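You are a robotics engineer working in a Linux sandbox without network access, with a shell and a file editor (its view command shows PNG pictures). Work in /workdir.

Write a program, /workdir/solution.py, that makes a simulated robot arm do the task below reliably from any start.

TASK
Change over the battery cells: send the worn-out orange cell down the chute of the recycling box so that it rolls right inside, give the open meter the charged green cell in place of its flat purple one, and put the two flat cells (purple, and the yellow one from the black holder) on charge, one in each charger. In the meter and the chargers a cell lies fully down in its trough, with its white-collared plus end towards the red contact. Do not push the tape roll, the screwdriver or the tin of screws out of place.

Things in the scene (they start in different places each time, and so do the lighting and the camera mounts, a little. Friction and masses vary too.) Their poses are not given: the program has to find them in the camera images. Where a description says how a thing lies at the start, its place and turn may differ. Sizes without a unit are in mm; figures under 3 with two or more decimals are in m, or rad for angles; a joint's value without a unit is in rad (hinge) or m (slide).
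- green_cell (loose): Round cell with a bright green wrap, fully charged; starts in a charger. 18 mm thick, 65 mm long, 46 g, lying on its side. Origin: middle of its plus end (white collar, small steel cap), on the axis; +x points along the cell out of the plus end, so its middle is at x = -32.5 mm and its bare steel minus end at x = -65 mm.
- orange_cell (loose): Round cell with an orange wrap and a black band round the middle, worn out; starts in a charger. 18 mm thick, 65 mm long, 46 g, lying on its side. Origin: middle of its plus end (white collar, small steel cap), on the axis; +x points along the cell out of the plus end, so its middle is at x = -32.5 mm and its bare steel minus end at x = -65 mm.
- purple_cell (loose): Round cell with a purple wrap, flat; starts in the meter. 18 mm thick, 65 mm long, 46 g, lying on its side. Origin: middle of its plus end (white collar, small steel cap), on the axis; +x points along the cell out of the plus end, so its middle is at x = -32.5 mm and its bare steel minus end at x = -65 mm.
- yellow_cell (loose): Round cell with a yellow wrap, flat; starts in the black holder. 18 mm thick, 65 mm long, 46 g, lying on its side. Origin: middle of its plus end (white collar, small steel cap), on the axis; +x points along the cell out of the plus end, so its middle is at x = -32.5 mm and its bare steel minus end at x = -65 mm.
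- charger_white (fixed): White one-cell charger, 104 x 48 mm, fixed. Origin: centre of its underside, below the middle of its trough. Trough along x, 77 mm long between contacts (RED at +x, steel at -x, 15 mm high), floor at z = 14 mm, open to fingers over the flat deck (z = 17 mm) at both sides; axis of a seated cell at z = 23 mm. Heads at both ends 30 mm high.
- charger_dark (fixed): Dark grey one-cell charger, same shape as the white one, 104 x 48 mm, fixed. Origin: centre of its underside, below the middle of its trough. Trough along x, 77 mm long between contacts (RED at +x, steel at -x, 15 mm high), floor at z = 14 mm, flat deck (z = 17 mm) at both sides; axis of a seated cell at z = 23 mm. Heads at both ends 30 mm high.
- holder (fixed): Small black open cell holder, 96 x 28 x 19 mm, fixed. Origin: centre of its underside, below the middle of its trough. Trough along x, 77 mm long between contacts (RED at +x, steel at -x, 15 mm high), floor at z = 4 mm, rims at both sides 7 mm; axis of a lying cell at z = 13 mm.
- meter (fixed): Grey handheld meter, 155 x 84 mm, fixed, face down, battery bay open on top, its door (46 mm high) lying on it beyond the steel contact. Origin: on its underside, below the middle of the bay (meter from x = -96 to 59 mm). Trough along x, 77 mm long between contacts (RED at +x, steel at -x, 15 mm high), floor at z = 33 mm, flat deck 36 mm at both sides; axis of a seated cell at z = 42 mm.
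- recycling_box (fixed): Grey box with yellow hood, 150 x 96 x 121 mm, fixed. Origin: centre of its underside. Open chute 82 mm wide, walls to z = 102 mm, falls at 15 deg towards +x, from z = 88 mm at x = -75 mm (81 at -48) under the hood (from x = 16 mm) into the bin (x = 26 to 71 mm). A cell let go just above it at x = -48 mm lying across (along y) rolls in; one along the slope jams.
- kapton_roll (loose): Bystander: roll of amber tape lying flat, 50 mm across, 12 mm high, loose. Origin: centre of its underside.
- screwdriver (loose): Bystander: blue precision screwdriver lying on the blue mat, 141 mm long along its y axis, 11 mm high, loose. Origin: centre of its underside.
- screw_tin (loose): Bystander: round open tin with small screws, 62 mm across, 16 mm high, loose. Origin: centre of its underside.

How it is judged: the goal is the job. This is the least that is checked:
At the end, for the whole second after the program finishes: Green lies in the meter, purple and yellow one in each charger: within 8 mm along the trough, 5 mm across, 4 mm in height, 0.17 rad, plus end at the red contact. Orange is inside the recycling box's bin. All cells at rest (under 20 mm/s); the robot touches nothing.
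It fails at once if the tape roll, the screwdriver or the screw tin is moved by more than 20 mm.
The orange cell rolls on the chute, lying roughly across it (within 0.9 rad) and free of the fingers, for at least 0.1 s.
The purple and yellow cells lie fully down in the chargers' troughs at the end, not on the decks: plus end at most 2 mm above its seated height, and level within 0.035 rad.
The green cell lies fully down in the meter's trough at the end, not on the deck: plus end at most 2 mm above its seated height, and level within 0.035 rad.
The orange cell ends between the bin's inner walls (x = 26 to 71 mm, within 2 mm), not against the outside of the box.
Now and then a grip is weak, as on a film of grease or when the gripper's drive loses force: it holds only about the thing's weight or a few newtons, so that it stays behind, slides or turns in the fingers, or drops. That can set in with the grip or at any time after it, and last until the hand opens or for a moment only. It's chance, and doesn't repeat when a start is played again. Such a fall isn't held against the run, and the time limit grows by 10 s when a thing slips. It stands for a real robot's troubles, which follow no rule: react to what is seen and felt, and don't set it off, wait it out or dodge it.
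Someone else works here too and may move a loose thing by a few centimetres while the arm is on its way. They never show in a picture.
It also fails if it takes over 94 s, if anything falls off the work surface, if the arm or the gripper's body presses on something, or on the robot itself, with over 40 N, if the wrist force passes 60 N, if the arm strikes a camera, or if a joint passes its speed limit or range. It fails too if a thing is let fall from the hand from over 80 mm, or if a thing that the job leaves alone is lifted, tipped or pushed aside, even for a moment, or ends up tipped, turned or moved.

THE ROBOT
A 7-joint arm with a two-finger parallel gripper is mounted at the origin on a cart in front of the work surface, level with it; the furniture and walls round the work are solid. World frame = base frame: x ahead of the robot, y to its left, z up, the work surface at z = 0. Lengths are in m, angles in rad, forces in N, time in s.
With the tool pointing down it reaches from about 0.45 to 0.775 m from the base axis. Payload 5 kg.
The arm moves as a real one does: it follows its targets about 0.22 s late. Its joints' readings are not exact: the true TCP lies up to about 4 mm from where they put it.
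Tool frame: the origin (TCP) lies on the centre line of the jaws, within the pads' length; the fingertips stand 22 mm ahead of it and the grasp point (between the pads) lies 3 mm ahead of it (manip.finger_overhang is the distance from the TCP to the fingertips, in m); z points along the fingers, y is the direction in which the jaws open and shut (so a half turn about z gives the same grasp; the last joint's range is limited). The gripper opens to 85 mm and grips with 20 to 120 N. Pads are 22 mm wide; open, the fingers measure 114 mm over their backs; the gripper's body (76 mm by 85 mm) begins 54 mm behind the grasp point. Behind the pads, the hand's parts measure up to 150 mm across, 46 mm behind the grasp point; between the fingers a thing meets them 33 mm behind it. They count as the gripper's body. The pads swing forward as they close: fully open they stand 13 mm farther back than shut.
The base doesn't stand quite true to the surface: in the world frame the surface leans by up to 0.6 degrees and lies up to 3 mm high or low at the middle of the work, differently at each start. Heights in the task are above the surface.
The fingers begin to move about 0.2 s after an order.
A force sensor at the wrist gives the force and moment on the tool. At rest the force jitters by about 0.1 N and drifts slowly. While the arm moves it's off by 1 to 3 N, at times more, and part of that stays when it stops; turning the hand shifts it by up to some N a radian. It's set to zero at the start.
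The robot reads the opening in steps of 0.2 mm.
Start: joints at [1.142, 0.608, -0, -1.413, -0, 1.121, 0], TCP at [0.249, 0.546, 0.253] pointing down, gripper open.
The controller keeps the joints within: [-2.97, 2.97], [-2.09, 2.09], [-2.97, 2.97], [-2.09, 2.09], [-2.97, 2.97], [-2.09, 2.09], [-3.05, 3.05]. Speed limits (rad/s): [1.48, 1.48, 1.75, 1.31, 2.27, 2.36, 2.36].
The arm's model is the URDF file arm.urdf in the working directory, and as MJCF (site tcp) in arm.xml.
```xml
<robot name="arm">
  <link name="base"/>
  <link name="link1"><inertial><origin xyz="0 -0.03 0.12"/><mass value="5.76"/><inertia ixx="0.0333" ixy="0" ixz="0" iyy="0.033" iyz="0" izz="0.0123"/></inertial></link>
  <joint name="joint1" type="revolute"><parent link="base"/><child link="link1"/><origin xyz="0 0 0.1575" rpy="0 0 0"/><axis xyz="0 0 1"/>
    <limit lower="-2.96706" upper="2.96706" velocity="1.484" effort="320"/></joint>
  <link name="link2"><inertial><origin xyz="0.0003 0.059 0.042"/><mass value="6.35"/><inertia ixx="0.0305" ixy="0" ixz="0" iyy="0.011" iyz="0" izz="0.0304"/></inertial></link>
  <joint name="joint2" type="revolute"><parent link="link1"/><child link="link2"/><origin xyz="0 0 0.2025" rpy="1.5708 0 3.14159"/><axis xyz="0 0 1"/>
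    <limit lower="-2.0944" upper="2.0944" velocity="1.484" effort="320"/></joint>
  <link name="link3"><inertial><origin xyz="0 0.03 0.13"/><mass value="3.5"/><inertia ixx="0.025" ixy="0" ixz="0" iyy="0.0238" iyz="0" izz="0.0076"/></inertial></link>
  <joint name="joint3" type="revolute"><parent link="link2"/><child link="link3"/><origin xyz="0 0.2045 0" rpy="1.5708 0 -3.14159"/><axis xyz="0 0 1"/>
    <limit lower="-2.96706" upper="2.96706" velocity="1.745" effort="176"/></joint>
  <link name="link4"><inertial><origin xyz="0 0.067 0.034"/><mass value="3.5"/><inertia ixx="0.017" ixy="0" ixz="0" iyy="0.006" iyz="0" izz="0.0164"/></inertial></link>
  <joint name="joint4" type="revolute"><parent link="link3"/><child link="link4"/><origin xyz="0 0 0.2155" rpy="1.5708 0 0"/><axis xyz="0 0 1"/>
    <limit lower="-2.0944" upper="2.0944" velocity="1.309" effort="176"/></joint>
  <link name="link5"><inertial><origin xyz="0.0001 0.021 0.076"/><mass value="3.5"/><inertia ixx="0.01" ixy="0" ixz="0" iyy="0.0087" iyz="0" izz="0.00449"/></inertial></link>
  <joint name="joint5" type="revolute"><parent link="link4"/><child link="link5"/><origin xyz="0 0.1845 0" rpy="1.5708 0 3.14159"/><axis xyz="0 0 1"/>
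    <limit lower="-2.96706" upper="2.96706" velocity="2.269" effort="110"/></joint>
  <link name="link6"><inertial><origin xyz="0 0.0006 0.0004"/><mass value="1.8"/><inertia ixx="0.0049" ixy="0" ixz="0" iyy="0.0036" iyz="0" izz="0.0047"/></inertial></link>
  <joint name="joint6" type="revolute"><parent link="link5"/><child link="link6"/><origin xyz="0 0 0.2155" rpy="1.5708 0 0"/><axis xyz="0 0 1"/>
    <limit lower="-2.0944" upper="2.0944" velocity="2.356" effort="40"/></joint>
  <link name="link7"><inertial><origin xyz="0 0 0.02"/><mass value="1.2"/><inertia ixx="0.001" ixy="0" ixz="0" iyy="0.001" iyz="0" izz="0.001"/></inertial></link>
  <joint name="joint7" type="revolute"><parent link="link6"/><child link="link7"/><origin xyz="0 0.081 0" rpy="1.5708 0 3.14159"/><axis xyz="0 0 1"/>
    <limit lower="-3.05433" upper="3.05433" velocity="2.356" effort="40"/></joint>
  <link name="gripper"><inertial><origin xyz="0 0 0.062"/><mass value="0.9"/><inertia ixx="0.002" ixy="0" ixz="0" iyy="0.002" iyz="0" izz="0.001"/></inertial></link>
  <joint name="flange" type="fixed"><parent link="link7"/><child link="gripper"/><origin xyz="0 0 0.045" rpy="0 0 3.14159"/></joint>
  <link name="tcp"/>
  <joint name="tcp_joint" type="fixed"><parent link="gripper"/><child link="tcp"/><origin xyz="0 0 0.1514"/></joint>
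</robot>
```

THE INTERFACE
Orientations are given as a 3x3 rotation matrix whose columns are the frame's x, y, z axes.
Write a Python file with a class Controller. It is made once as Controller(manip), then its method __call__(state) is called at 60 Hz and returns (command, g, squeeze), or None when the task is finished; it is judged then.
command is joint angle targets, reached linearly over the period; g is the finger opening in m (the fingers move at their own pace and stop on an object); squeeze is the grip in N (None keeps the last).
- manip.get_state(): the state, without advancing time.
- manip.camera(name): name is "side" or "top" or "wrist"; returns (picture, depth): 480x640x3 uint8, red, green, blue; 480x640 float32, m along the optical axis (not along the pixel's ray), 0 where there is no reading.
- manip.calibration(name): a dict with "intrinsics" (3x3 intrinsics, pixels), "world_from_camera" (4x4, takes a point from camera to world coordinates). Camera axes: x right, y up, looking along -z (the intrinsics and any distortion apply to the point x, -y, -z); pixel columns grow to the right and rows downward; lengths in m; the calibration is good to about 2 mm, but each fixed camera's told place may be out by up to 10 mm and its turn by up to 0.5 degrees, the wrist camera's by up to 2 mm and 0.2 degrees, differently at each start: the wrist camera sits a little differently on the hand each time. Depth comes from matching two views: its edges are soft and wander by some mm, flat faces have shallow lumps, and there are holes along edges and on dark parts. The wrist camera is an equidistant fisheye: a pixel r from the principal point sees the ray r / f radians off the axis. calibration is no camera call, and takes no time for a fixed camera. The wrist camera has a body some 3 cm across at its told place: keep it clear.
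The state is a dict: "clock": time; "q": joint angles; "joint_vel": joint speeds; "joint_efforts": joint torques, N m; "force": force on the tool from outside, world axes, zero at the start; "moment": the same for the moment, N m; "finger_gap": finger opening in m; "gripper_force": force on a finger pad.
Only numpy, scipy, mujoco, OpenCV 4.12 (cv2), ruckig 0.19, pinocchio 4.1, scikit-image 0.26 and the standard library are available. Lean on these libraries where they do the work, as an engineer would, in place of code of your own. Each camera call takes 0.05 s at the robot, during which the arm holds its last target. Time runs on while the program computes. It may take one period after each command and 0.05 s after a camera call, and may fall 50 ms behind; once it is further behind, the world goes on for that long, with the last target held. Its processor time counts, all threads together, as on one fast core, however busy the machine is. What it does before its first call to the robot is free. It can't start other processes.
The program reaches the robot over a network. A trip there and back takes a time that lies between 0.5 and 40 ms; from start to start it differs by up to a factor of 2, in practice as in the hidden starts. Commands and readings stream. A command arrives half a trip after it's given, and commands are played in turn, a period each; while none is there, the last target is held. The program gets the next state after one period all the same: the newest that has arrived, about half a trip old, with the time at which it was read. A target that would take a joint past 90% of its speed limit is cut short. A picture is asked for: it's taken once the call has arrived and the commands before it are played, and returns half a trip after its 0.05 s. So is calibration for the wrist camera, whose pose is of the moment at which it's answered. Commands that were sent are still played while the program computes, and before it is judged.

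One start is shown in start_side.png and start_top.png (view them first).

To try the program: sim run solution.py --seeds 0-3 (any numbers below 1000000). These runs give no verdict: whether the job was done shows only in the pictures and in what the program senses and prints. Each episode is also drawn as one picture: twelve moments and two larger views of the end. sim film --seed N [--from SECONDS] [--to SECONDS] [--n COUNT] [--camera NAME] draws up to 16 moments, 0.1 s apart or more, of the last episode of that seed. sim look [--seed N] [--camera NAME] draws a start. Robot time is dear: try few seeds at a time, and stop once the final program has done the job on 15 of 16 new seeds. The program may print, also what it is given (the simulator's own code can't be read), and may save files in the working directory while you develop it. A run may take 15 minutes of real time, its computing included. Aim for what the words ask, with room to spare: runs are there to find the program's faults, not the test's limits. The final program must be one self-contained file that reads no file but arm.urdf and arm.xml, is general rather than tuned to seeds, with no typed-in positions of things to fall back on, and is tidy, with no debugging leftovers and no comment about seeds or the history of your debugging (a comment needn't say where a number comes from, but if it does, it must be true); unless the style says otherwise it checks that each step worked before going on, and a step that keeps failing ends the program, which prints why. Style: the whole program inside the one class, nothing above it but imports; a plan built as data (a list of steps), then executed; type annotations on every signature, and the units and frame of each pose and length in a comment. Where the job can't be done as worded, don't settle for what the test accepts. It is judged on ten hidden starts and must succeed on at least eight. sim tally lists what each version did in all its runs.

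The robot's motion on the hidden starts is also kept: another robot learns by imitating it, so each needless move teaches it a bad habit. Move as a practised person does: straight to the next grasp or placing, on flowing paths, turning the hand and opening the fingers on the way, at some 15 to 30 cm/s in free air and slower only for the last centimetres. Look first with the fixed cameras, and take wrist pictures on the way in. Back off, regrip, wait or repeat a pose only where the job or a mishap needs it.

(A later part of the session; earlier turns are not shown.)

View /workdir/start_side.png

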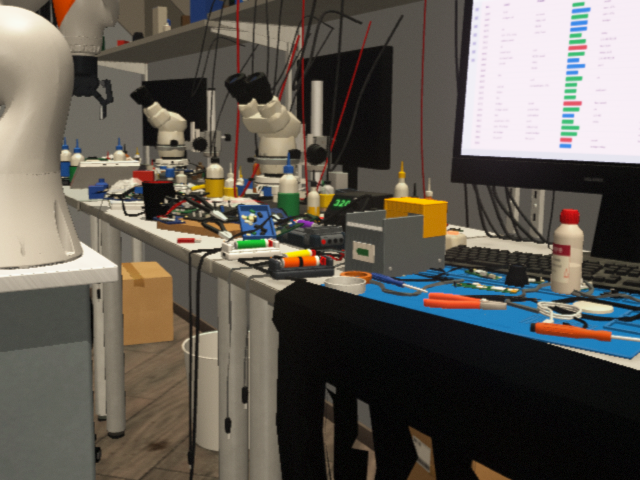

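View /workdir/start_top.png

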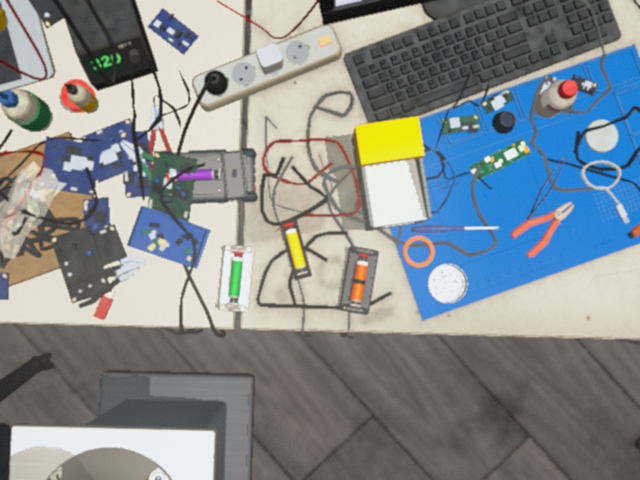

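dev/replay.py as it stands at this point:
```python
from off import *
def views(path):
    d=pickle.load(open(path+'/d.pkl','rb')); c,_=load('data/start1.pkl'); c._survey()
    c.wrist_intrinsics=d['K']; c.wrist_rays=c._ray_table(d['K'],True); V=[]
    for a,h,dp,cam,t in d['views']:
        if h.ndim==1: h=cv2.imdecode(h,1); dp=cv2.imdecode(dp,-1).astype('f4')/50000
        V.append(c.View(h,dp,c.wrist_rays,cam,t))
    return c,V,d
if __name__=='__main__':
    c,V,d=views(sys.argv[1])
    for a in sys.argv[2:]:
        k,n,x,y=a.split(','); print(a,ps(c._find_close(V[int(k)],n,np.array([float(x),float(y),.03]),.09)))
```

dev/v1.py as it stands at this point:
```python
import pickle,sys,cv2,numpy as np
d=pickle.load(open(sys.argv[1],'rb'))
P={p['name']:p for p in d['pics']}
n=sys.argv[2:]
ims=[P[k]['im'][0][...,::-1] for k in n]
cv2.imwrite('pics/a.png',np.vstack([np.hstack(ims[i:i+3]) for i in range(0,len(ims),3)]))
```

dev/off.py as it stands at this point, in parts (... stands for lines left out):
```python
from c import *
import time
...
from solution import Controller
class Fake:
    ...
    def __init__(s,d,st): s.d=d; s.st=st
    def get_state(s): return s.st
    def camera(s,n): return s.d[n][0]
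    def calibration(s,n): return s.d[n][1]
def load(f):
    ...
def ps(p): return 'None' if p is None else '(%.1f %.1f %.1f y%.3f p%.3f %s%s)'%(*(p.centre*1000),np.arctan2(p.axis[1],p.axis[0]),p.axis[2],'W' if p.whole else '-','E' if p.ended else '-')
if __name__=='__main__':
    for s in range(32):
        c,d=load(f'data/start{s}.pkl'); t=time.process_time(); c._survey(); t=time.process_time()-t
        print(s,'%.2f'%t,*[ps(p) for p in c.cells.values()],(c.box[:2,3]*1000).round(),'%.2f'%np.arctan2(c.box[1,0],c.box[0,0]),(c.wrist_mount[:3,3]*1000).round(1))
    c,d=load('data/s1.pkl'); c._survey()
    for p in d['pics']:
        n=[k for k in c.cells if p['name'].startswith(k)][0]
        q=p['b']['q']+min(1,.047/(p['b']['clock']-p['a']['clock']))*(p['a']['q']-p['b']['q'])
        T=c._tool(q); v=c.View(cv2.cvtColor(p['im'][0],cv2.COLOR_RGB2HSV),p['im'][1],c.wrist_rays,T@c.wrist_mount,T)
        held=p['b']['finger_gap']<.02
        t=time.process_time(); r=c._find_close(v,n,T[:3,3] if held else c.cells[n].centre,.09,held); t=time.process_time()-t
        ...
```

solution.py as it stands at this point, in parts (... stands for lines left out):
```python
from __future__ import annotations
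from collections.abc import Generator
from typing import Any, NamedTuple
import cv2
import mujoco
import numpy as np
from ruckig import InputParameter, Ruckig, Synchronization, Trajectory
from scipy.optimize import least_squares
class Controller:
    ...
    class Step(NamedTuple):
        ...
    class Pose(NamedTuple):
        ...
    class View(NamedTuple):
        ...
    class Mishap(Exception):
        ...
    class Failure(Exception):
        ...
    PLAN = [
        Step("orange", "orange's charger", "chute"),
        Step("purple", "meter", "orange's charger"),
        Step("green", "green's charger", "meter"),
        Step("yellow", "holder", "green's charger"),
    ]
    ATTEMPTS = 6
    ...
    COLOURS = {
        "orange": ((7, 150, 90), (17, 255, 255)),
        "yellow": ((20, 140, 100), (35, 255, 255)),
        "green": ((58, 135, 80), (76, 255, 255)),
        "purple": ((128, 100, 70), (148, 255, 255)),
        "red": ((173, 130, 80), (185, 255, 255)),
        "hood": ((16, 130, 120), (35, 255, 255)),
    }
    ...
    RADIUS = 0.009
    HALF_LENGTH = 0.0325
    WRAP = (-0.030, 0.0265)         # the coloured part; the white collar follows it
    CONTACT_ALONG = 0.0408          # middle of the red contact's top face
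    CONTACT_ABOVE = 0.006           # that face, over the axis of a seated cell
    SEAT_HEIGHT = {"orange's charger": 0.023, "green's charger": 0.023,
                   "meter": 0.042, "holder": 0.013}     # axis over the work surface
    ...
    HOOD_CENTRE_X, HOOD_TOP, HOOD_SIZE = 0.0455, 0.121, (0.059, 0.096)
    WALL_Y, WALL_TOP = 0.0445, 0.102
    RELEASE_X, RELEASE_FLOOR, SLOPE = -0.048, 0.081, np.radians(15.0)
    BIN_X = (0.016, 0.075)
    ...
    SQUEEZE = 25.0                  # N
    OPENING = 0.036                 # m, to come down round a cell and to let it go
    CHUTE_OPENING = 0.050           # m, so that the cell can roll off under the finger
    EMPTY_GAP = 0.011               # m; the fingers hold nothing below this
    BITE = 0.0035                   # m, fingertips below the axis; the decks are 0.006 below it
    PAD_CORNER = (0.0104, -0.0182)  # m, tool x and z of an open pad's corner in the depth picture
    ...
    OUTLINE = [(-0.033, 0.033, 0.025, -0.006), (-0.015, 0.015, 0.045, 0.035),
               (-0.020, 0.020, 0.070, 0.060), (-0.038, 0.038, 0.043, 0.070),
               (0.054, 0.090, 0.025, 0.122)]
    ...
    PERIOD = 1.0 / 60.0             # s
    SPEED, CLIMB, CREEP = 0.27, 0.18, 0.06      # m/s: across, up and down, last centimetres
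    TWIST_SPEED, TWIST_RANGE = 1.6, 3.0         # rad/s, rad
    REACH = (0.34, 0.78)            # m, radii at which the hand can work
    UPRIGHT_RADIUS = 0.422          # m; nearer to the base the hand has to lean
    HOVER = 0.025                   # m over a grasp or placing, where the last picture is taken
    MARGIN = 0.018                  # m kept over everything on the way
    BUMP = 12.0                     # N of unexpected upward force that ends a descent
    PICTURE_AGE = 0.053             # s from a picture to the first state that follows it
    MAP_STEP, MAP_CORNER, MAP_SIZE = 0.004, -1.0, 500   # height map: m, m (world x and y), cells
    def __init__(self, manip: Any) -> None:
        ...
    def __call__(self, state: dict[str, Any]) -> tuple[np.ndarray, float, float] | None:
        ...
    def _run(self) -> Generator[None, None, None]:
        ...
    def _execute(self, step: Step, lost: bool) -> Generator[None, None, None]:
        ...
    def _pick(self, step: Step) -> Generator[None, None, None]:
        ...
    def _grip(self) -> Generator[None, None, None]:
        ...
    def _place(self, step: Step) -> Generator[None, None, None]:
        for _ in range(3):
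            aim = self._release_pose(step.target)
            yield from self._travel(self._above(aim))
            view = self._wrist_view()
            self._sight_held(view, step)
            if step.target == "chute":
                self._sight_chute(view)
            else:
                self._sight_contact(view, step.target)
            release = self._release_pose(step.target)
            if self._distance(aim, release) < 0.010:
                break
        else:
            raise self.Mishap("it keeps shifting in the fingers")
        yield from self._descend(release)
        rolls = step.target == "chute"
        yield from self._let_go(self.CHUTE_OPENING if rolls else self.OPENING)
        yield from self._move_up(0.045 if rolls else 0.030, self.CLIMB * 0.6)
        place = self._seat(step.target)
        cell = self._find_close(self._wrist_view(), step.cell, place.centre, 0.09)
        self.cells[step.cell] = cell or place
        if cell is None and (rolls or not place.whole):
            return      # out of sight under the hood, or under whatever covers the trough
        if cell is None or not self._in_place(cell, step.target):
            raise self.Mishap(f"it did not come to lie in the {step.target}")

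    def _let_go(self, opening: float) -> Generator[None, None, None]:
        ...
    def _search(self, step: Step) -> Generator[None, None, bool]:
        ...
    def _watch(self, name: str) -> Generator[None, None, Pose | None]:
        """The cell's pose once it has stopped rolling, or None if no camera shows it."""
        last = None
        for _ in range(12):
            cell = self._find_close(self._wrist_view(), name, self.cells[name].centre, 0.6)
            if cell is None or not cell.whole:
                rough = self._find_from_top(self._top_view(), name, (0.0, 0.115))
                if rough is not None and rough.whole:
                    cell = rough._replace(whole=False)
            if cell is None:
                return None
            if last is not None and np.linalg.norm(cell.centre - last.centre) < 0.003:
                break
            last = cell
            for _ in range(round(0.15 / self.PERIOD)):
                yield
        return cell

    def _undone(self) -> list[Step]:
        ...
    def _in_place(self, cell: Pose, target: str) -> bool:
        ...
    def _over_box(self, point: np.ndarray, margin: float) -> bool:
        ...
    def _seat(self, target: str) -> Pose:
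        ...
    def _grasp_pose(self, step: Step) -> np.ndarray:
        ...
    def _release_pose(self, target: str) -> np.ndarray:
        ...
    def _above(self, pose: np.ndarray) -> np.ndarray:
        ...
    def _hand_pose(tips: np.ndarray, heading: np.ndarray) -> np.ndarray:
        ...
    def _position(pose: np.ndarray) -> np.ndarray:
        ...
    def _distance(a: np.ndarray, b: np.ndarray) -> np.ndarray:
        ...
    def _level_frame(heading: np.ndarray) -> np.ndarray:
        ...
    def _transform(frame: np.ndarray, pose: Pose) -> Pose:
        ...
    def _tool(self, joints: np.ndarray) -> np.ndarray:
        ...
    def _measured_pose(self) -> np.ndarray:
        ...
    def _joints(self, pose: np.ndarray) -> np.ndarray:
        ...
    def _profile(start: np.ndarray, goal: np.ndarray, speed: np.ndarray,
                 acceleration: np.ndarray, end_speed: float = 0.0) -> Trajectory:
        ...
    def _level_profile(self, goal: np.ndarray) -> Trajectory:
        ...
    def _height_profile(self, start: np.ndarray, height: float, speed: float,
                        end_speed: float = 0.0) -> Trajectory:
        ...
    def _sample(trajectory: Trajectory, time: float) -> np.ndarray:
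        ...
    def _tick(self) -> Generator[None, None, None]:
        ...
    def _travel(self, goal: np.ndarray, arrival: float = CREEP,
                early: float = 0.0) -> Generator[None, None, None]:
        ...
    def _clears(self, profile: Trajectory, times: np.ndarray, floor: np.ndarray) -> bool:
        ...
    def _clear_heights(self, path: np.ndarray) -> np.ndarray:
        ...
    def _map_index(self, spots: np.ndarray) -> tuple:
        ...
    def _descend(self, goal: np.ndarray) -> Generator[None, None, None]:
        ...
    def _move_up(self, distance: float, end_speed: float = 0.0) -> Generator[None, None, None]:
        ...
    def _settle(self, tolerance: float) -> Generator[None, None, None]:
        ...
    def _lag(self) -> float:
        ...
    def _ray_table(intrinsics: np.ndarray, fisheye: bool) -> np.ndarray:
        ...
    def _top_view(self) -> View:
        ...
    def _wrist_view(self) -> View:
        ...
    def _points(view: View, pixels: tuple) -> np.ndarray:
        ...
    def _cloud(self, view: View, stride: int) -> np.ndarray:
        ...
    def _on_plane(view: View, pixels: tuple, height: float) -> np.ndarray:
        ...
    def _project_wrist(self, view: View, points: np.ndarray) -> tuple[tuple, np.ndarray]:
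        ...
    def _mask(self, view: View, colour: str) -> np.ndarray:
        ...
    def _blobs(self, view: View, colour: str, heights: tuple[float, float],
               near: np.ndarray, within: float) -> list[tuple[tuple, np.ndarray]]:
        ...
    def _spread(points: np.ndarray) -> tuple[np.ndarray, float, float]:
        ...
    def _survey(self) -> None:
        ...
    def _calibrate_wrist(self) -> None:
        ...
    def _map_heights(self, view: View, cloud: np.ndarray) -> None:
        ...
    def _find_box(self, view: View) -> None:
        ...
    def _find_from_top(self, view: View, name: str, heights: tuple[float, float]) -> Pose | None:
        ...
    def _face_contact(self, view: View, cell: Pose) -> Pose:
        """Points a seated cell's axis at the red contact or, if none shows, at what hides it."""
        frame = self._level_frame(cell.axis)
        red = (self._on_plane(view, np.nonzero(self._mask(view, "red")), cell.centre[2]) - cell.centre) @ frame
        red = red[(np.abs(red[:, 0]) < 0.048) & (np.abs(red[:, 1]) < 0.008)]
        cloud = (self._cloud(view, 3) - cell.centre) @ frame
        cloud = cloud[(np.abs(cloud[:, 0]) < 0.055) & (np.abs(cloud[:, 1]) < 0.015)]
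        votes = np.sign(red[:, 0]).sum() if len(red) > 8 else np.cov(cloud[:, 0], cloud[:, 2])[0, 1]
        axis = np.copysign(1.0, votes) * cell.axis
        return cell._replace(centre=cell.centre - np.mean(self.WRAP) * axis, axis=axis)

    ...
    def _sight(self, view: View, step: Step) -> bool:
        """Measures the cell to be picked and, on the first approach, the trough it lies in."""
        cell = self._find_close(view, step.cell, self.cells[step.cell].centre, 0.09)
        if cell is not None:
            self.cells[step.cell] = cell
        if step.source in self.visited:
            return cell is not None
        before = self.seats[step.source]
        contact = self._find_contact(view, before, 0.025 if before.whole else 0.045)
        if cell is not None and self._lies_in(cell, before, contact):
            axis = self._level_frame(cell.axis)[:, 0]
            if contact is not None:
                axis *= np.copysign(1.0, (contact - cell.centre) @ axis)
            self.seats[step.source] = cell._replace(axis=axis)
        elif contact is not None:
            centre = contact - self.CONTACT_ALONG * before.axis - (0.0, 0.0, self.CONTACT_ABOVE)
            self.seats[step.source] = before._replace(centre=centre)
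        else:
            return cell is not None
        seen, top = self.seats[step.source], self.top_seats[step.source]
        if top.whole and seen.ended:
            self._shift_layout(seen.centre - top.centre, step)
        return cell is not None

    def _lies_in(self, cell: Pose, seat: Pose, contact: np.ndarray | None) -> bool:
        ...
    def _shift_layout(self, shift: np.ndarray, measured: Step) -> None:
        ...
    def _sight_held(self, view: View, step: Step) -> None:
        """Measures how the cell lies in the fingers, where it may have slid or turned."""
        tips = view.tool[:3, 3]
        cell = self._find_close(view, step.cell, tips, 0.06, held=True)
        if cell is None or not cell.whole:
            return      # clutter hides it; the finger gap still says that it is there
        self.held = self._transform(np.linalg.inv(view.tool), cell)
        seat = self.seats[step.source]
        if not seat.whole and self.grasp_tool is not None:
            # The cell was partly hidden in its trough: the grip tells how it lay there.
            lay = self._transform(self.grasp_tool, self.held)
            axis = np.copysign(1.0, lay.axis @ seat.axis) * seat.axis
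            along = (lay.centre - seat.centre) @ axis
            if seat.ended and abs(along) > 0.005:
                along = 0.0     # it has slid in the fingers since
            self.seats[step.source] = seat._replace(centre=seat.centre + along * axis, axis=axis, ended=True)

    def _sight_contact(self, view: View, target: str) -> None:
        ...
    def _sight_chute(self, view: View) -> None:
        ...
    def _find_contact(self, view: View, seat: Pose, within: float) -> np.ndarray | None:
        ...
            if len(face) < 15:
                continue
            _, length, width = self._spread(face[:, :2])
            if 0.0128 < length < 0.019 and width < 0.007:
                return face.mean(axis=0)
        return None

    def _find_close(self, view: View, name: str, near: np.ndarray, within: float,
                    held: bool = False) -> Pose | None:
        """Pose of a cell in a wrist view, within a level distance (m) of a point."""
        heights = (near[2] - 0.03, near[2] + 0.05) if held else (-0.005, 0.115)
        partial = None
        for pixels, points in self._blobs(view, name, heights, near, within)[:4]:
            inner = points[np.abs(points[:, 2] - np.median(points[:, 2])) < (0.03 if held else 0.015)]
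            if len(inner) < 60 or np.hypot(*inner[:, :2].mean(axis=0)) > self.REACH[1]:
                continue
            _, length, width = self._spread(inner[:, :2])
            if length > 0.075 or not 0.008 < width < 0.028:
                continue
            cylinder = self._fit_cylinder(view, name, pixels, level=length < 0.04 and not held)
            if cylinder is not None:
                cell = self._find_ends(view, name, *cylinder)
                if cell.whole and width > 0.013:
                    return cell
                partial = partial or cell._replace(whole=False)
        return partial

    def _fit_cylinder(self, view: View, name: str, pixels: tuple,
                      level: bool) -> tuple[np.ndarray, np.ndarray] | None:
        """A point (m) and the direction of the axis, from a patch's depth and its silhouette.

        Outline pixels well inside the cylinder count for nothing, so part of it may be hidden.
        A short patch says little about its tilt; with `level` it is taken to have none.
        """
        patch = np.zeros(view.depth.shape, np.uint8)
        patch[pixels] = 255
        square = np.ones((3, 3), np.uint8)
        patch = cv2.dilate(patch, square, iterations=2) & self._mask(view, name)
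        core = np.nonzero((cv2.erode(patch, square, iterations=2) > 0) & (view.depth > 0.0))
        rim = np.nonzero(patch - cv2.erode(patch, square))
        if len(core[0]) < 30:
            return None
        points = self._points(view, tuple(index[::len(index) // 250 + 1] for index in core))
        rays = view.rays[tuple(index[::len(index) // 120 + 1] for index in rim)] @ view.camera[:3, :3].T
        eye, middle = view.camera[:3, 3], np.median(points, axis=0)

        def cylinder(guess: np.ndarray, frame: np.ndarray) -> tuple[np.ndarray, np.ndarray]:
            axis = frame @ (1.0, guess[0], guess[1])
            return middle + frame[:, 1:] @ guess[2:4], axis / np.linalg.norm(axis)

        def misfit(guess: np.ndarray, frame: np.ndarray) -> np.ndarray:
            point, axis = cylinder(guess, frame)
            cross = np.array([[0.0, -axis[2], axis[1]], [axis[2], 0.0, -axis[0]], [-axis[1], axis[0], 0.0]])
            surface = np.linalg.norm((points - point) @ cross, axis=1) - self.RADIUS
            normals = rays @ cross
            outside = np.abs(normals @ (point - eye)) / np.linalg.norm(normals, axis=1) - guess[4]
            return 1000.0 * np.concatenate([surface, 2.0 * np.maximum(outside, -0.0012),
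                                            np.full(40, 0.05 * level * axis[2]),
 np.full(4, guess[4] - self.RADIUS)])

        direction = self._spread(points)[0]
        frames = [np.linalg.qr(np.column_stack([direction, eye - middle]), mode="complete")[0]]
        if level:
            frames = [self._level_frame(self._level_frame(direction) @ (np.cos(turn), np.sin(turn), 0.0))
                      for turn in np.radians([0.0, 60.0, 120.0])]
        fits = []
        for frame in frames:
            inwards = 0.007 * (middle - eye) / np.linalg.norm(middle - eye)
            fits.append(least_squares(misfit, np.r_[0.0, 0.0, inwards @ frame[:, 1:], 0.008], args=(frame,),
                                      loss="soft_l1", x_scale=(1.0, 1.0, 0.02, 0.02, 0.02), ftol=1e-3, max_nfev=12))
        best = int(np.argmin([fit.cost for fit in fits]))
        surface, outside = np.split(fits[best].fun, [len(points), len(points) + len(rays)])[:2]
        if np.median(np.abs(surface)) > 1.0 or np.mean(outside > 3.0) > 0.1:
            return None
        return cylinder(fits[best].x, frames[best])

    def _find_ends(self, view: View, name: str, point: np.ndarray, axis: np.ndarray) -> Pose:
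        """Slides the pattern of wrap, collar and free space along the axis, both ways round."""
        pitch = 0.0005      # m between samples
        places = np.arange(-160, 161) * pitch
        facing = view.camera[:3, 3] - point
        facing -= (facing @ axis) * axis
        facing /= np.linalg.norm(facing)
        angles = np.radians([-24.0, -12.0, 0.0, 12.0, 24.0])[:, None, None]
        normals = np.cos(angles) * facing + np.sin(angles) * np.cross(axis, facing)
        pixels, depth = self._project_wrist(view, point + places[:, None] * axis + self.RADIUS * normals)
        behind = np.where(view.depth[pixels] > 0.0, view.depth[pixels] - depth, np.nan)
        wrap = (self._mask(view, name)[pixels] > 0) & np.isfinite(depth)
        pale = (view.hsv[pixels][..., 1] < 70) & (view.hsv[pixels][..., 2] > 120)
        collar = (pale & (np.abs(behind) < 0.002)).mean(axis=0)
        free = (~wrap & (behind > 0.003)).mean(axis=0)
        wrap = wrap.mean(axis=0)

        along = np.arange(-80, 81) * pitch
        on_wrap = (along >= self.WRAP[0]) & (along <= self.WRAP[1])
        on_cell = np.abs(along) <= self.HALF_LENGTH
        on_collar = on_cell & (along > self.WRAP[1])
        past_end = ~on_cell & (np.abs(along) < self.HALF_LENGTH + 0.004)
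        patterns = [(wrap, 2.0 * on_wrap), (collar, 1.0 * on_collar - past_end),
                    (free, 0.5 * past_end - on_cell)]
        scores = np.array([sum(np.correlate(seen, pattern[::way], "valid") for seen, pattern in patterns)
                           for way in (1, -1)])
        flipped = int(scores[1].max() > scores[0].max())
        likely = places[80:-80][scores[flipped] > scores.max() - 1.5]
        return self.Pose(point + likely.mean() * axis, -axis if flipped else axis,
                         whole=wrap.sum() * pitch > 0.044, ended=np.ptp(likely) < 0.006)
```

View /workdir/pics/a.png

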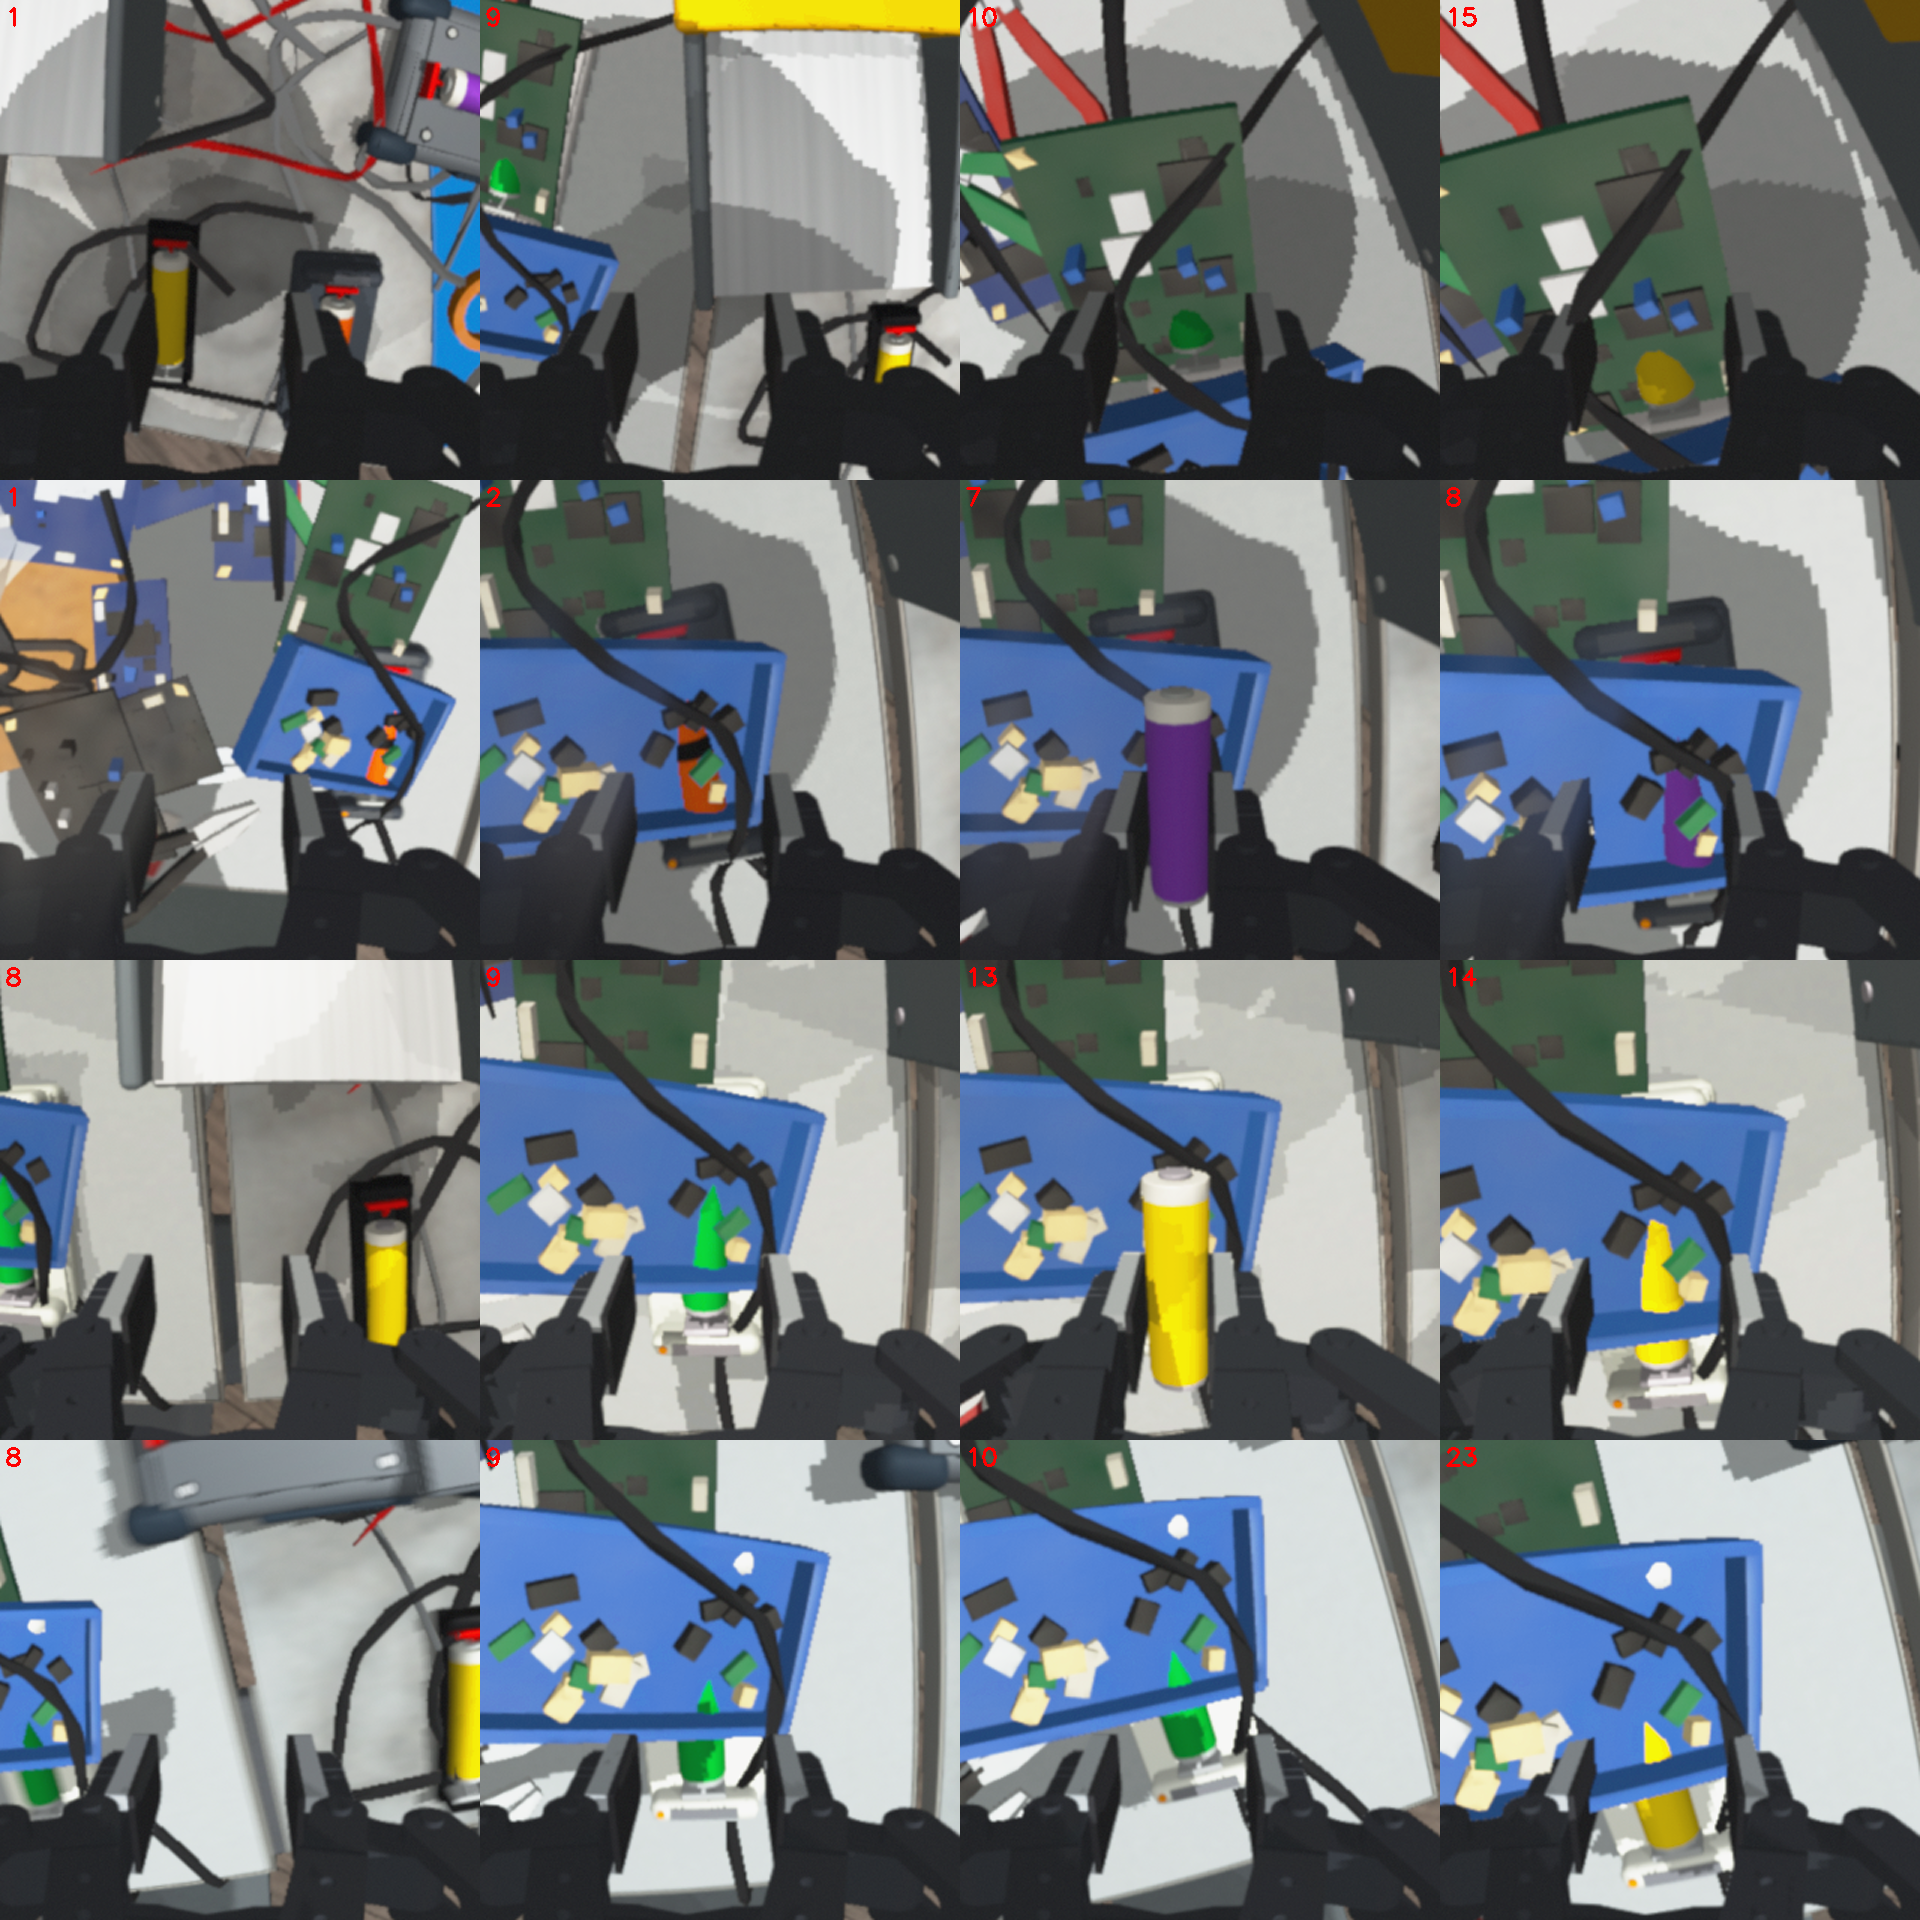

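```bash
cd /workdir; cat > dev/ortho.py <<'E'
from replay import *
out=[]
for r,ks,n,cx,cy in [('r7',(9,10,15),'green',.52,-.09),('r19',(1,2,8),'orange',.437,-.105),('r25',(8,9,14),'green',.427,-.1),('r30',(8,9,23),'green',.415,-.096)]:
    c,V,d=views('data/'+r); row=[]
    for k in ks:
        v=V[k]; a,b=np.mgrid[-70:70:.3,-70:70:.3]/1000; P=np.stack([cx-a,cy-b,0*a+.029],-1)
        px,_=c._project_wrist(v,P); im=cv2.cvtColor(v.hsv[px],cv2.COLOR_HSV2BGR)
        im[::33,::4]=255; im[::4,::33]=255
        nm=n if k<8 or (r!='r19' and k<11) else ('purple' if r=='r19' else 'yellow')
        f=c._find_close(v,nm,np.array([cx,cy,.022]),.09) if 'expected' not in c._find_close.__code__.co_varnames else c._find_close(v,nm,c.Pose(np.array([cx,cy,.022]),np.array([1.,0,0]),False,False),.09)
        print(r,k,ps(f))
        if f:
            e=lambda p:(int((cy-p[1])/.0003+233),int((cx-p[0])/.0003+233)); cv2.arrowedLine(im,e(f.centre-.0325*f.axis),e(f.centre+.0325*f.axis),(255,0,255),1)
        row.append(im)
    out.append(np.hstack(row))
cv2.imwrite('pics/a.png',np.vstack(out))
E
python - <<'E'
s=open('solution.py').read()
def rep(a,b):
    global s
    assert s.count(a)==1,(s.count(a),a)
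    s=s.replace(a,b)
def between(a,b,new):
    global s
    i=s.index(a); j=s.index(b,i); s=s[:i]+new+s[j:]
between("    def _find_close(","    def _fit_cylinder",'''    def _find_close(self, view: View, name: str, expected: Pose, within: float,
                    held: bool = False) -> Pose | None:
        """Pose of a cell in a wrist view, within a level distance (m) of where it is expected.

        A mere part of a cell counts only at the expected place: clutter has the same colours.
        """
        near, partial = expected.centre, None
        heights = (near[2] - 0.03, near[2] + 0.05) if held else (-0.005, 0.115)
        for pixels, points in self._blobs(view, name, heights, near, within)[:4]:
            middle = np.median(points, axis=0)
            inner = points[np.abs(points[:, 2] - middle[2]) < (0.03 if held else 0.015)]
            if len(inner) < 60 or np.hypot(*middle[:2]) > self.REACH[1]:
                continue
            _, length, width = self._spread(inner[:, :2])
            if length > 0.075 or not 0.007 < width < 0.028:
                continue
            full = held or (length > 0.045 and width > 0.013)
            in_place = (np.linalg.norm(middle[:2] - near[:2]) < 0.045
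                        and abs(middle[2] - self.RADIUS - near[2]) < 0.010)
            if not (full or (in_place and partial is None)):
                continue
            cylinder = self._fit_cylinder(view, name, pixels, full)
            if cylinder is None:
                continue
            point, axis = cylinder
            cell = self._find_ends(view, name, point, np.copysign(1.0, axis @ expected.axis) * axis)
            if full and cell.whole:
                return cell
            if in_place and partial is None:
                partial = cell._replace(whole=False)
        return partial

''')
between("    def _fit_cylinder(","    def _find_ends",'''    def _fit_cylinder(self, view: View, name: str, pixels: tuple,
                      full: bool) -> tuple[np.ndarray, np.ndarray] | None:
        """A point (m) and the direction of the axis, from a patch's depth and its outline.

        A `full` patch's outline is the cylinder's own. That of a smaller one only has to stay
        inside the cylinder, and as it says little about tilt, the cell is taken to lie level.
        """
        patch = np.zeros(view.depth.shape, np.uint8)
        patch[pixels] = 255
        square = np.ones((3, 3), np.uint8)
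        patch = cv2.dilate(patch, square, iterations=2) & self._mask(view, name)
        if not full:
            patch[view.hsv[..., 1] < 0.85 * np.percentile(view.hsv[pixels][:, 1], 75)] = 0
        core = np.nonzero((cv2.erode(patch, square, iterations=1 + full) > 0) & (view.depth > 0.0))
        rim = np.nonzero(patch - cv2.erode(patch, square))
        if len(core[0]) < 30:
            return None
        points = self._points(view, tuple(index[::len(index) // 250 + 1] for index in core))
        rays = view.rays[tuple(index[::len(index) // 120 + 1] for index in rim)] @ view.camera[:3, :3].T
        eye, middle = view.camera[:3, 3], np.median(points, axis=0)

        # A guess is two slopes and two offsets (m) of the axis in `frame`, and the outline's radius (m).
        def cylinder(guess: np.ndarray, frame: np.ndarray) -> tuple[np.ndarray, np.ndarray]:
            axis = frame @ (1.0, guess[0], guess[1] * full)
            return middle + frame[:, 1:] @ guess[2:4], axis / np.linalg.norm(axis)

        def misfit(guess: np.ndarray, frame: np.ndarray) -> np.ndarray:
            point, axis = cylinder(guess, frame)
            cross = np.array([[0.0, -axis[2], axis[1]], [axis[2], 0.0, -axis[0]], [-axis[1], axis[0], 0.0]])
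            surface = np.linalg.norm((points - point) @ cross, axis=1) - self.RADIUS
            normals = rays @ cross
            passing = np.abs(normals @ (point - eye)) / np.linalg.norm(normals, axis=1)
            outside = np.maximum(passing - guess[4], -0.0012) if full else np.maximum(passing - OUT, 0.0)
            return 1000.0 * np.concatenate([surface, 2.0 * outside, np.full(4, guess[4] - self.RADIUS)])

        direction = self._spread(points)[0]
        if full:
            frames = [np.linalg.qr(np.column_stack([direction, eye - middle]), mode="complete")[0]]
        else:
            frames = [self._level_frame(self._level_frame(direction) @ (np.cos(turn), np.sin(turn), 0.0))
                      for turn in np.radians([0.0, 60.0, 120.0])]
        inwards = 0.007 * (middle - eye) / np.linalg.norm(middle - eye)
        fits = [least_squares(misfit, np.r_[0.0, 0.0, inwards @ frame[:, 1:], 0.008], args=(frame,),
                              loss="soft_l1", x_scale=(1.0, 1.0, 0.02, 0.02, 0.02), ftol=1e-3, max_nfev=12)
                for frame in frames]
        best = int(np.argmin([fit.cost for fit in fits]))
        surface, outside = np.split(fits[best].fun, [len(points), len(points) + len(rays)])[:2]
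        if np.median(np.abs(surface)) > 1.0 or np.mean(outside > 3.0) > 0.1:
            return None
        return cylinder(fits[best].x, frames[best])

'''.replace('OUT','0.0084'))
rep("np.abs(behind) < 0.002","np.abs(behind) < 0.0013")
rep("behind > 0.003","behind > 0.002")
rep("flipped = int(scores[1].max() > scores[0].max())","print('margin',round(scores[0].max()-scores[1].max(),1),end=' ')\n        flipped = int(scores[1].max() > scores[0].max() + 4.0)")
rep("scores[flipped] > scores.max() - 1.5","scores[flipped] > scores[flipped].max() - 1.5")
rep("np.abs(red[:, 0]) < 0.048","np.abs(red[:, 0]) < (0.048 if cell.whole else 0.07)")
rep("self._wrist_view(), step.cell, place.centre, 0.09","self._wrist_view(), step.cell, place, 0.09")
rep("name, self.cells[name].centre, 0.6","name, self.cells[name], 0.6")
rep("step.cell, self.cells[step.cell].centre, 0.09","step.cell, self.cells[step.cell], 0.09")
rep('''        tips = view.tool[:3, 3]
        cell = self._find_close(view, step.cell, tips, 0.06, held=True)''','''        cell = self._find_close(view, step.cell, self._transform(view.tool, self.held), 0.06, held=True)''')
open('solution.py','w').write(s)
t=open('dev/off.py').read()
t=t.replace("T[:3,3] if held else c.cells[n].centre","c.Pose(T[:3,3],T[:3,0]) if held else c.cells[n]")
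open('dev/off.py','w').write(t)
E
python dev/ortho.py; python dev/off.py | sed -n '8p;20p;26p;31p;33,$p' | cut -c1-200
```

View /workdir/pics/a.png

```text
margin 5.2 r7 9 (520.5 -86.6 23.8 y-0.139 p-0.000 -E)
margin 7.4 r7 10 (520.8 -90.3 24.5 y-0.226 p0.000 -E)
margin 7.1 r7 15 (517.7 -87.5 24.8 y-0.152 p-0.000 -E)
margin -0.2 r19 1 (437.4 -107.7 21.5 y-0.011 p0.000 -E)
margin -0.4 r19 2 (438.4 -105.2 21.8 y-0.044 p-0.000 --)
margin -0.2 r19 8 (434.9 -104.6 22.5 y0.031 p-0.000 -E)
margin 5.9 r25 8 (427.7 -97.4 22.5 y-0.042 p-0.000 -E)
margin 4.9 r25 9 (428.0 -98.3 22.8 y-0.025 p-0.000 -E)
margin 7.4 r25 14 (426.6 -98.4 22.2 y-0.036 p0.000 -E)
margin 0.8 r30 8 (418.4 -95.1 19.7 y-0.087 p-0.000 -E)
margin -0.5 r30 9 (417.9 -100.5 19.1 y-0.361 p0.005 -E)
margin 1.1 r30 23 (414.7 -97.3 19.1 y-0.241 p-0.000 -E)
7 0.17 (404.2 -390.1 23.0 y0.158 p-0.000 W-) (556.1 -431.0 42.0 y1.585 p0.000 W-) (503.7 -87.3 23.0 y0.430 p-0.000 --) (406.1 -300.6 13.0 y0.154 p-0.000 W-) [ 564. -217.] 0.18 [  71.6    7.2 -142.8]
19 0.17 (436.8 -96.3 23.0 y-0.052 p-0.000 --) (562.6 -414.4 42.0 y1.600 p0.000 W-) (397.6 -346.8 23.0 y-0.229 p-0.000 W-) (406.3 -246.2 13.0 y-0.012 p-0.000 W-) [ 562. -216.] 0.15 [  71.7    7.6 -142.
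25 0.18 (382.3 -363.1 23.0 y0.141 p-0.000 W-) (547.6 -424.4 42.0 y1.596 p0.000 W-) (409.6 -105.0 23.0 y-0.141 p-0.000 --) (369.8 -265.8 13.0 y0.054 p-0.000 W-) [ 549. -227.] -0.02 [  72.2    7.8 -142.
30 0.17 (393.1 -378.0 23.0 y-0.231 p-0.000 W-) (514.8 -227.7 42.0 y1.535 p0.000 W-) (395.3 -101.4 23.0 y-0.170 p-0.000 --) (375.8 -295.6 13.0 y-0.091 p-0.000 W-) [ 547. -435.] -0.17 [  72.4    6.5 -14
margin 14.0 orange200 (376.8 -387.6 22.0 y-0.037 p-0.007 WE) 0.024 [ 418.4 -389.1   27.4] [41.7  0.1  5.4]
margin 13.5 orangemov (377.1 -387.7 21.3 y-0.045 p-0.006 WE) 0.024 [ 418.  -389.2   26.1] [41.   0.3  4.7]
margin 12.7 orange75 (377.1 -387.6 21.9 y-0.032 p-0.017 WE) 0.024 [ 418.3 -388.7   27.5] [41.2  0.2  5.6]
margin 15.5 orange45 (377.2 -387.7 21.9 y-0.028 p-0.012 WE) 0.025 [ 418.3 -388.9   27.7] [41.1 -0.1  5.8]
margin 16.0 orangedown (377.3 -387.3 21.8 y-0.046 p-0.019 WE) 0.025 [ 418.4 -388.7   27.6] [41.1  0.5  5.7]
margin 15.6 orangegrip (10.2 0.2 -6.0 y0.016 p0.010 WE) 0.026 [ 418.3 -388.8   27.6] 
margin 17.8 orangeup50 (10.2 0.3 -5.6 y0.017 p0.041 WE) 0.011 [ 418.  -388.5   27.7] 
margin 16.7 orangeup100 (10.0 0.1 -5.6 y0.008 p0.042 WE) 0.010 [ 418.2 -389.3   27.4] 
margin 15.2 orangeside (9.9 0.0 -3.2 y0.005 p0.137 WE) 0.010 [ 418.1 -388.    27.7] 
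margin 14.3 purple200 (555.7 -419.3 39.2 y1.560 p-0.007 WE) 0.009 [ 556.6 -378.    44.2] [41.3 -0.5  5. ]
margin 11.4 purplemov (555.9 -418.8 37.5 y1.553 p-0.003 WE) 0.009 [ 556.5 -378.    43.7] [40.8  0.1  6.2]
margin 12.9 purple75 (555.9 -418.9 39.1 y1.566 p-0.006 WE) 0.009 [ 555.9 -377.2   44.9] [41.7  0.3  5.8]
margin 15.0 purple45 (555.9 -418.5 39.2 y1.565 p-0.001 WE) 0.010 [ 556.7 -377.2   45.2] [41.2 -0.6  6. ]
margin 15.1 purpledown (555.9 -417.9 39.1 y1.565 p0.000 WE) 0.010 [ 556.3 -376.8   45.3] [41.1 -0.1  6.2]
margin 12.9 purplegrip (-9.1 -0.0 -4.5 y-0.005 p0.007 WE) 0.010 [ 555.9 -376.8   45.3] 
margin 15.8 purpleup50 (-9.4 0.0 -4.5 y-0.003 p0.001 WE) 0.010 [ 555.8 -377.2   45.3] 
margin 15.2 purpleup100 (-9.6 0.0 -4.5 y-0.005 p0.000 WE) 0.010 [ 556.7 -377.5   45.1] 
margin 16.7 purpleside (-9.4 -0.0 -4.5 y-0.003 p0.000 WE) 0.010 [ 556.  -377.4   45.1] 
margin 10.0 green200 (401.5 -181.6 21.9 y0.219 p-0.011 WE) 0.011 [ 441.5 -171.8   26.8] [41.1  0.9  4.9]
margin 7.3 greenmov (401.0 -181.3 21.3 y0.229 p-0.004 WE) 0.010 [ 441.7 -171.8   27. ] [41.7  0.   5.7]
margin 9.5 green75 (401.4 -180.7 21.9 y0.230 p-0.011 WE) 0.010 [ 441.4 -171.    27.7] [41.2  0.3  5.8]
margin 14.0 green45 (401.4 -180.6 21.9 y0.230 p-0.016 WE) 0.010 [ 441.7 -171.2   27.7] [41.4  0.   5.8]
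margin 13.5 yellow200 (392.8 -292.6 12.0 y0.304 p-0.010 WE) 0.012 [ 431.7 -279.6   17.3] [41.   0.7  5.3]
margin 13.8 yellowmov (392.9 -292.5 11.2 y0.316 p-0.013 WE) 0.010 [ 431.6 -279.1   16.6] [41.   0.7  5.3]
margin 14.8 yellow75 (393.0 -292.1 11.8 y0.320 p-0.009 WE) 0.010 [ 432.  -279.7   17.4] [40.9 -0.6  5.6]
margin 18.6 yellow45 (393.6 -291.8 11.8 y0.320 p-0.012 WE) 0.010 [ 431.9 -278.8   17.7] [40.5  0.3  5.8]
```

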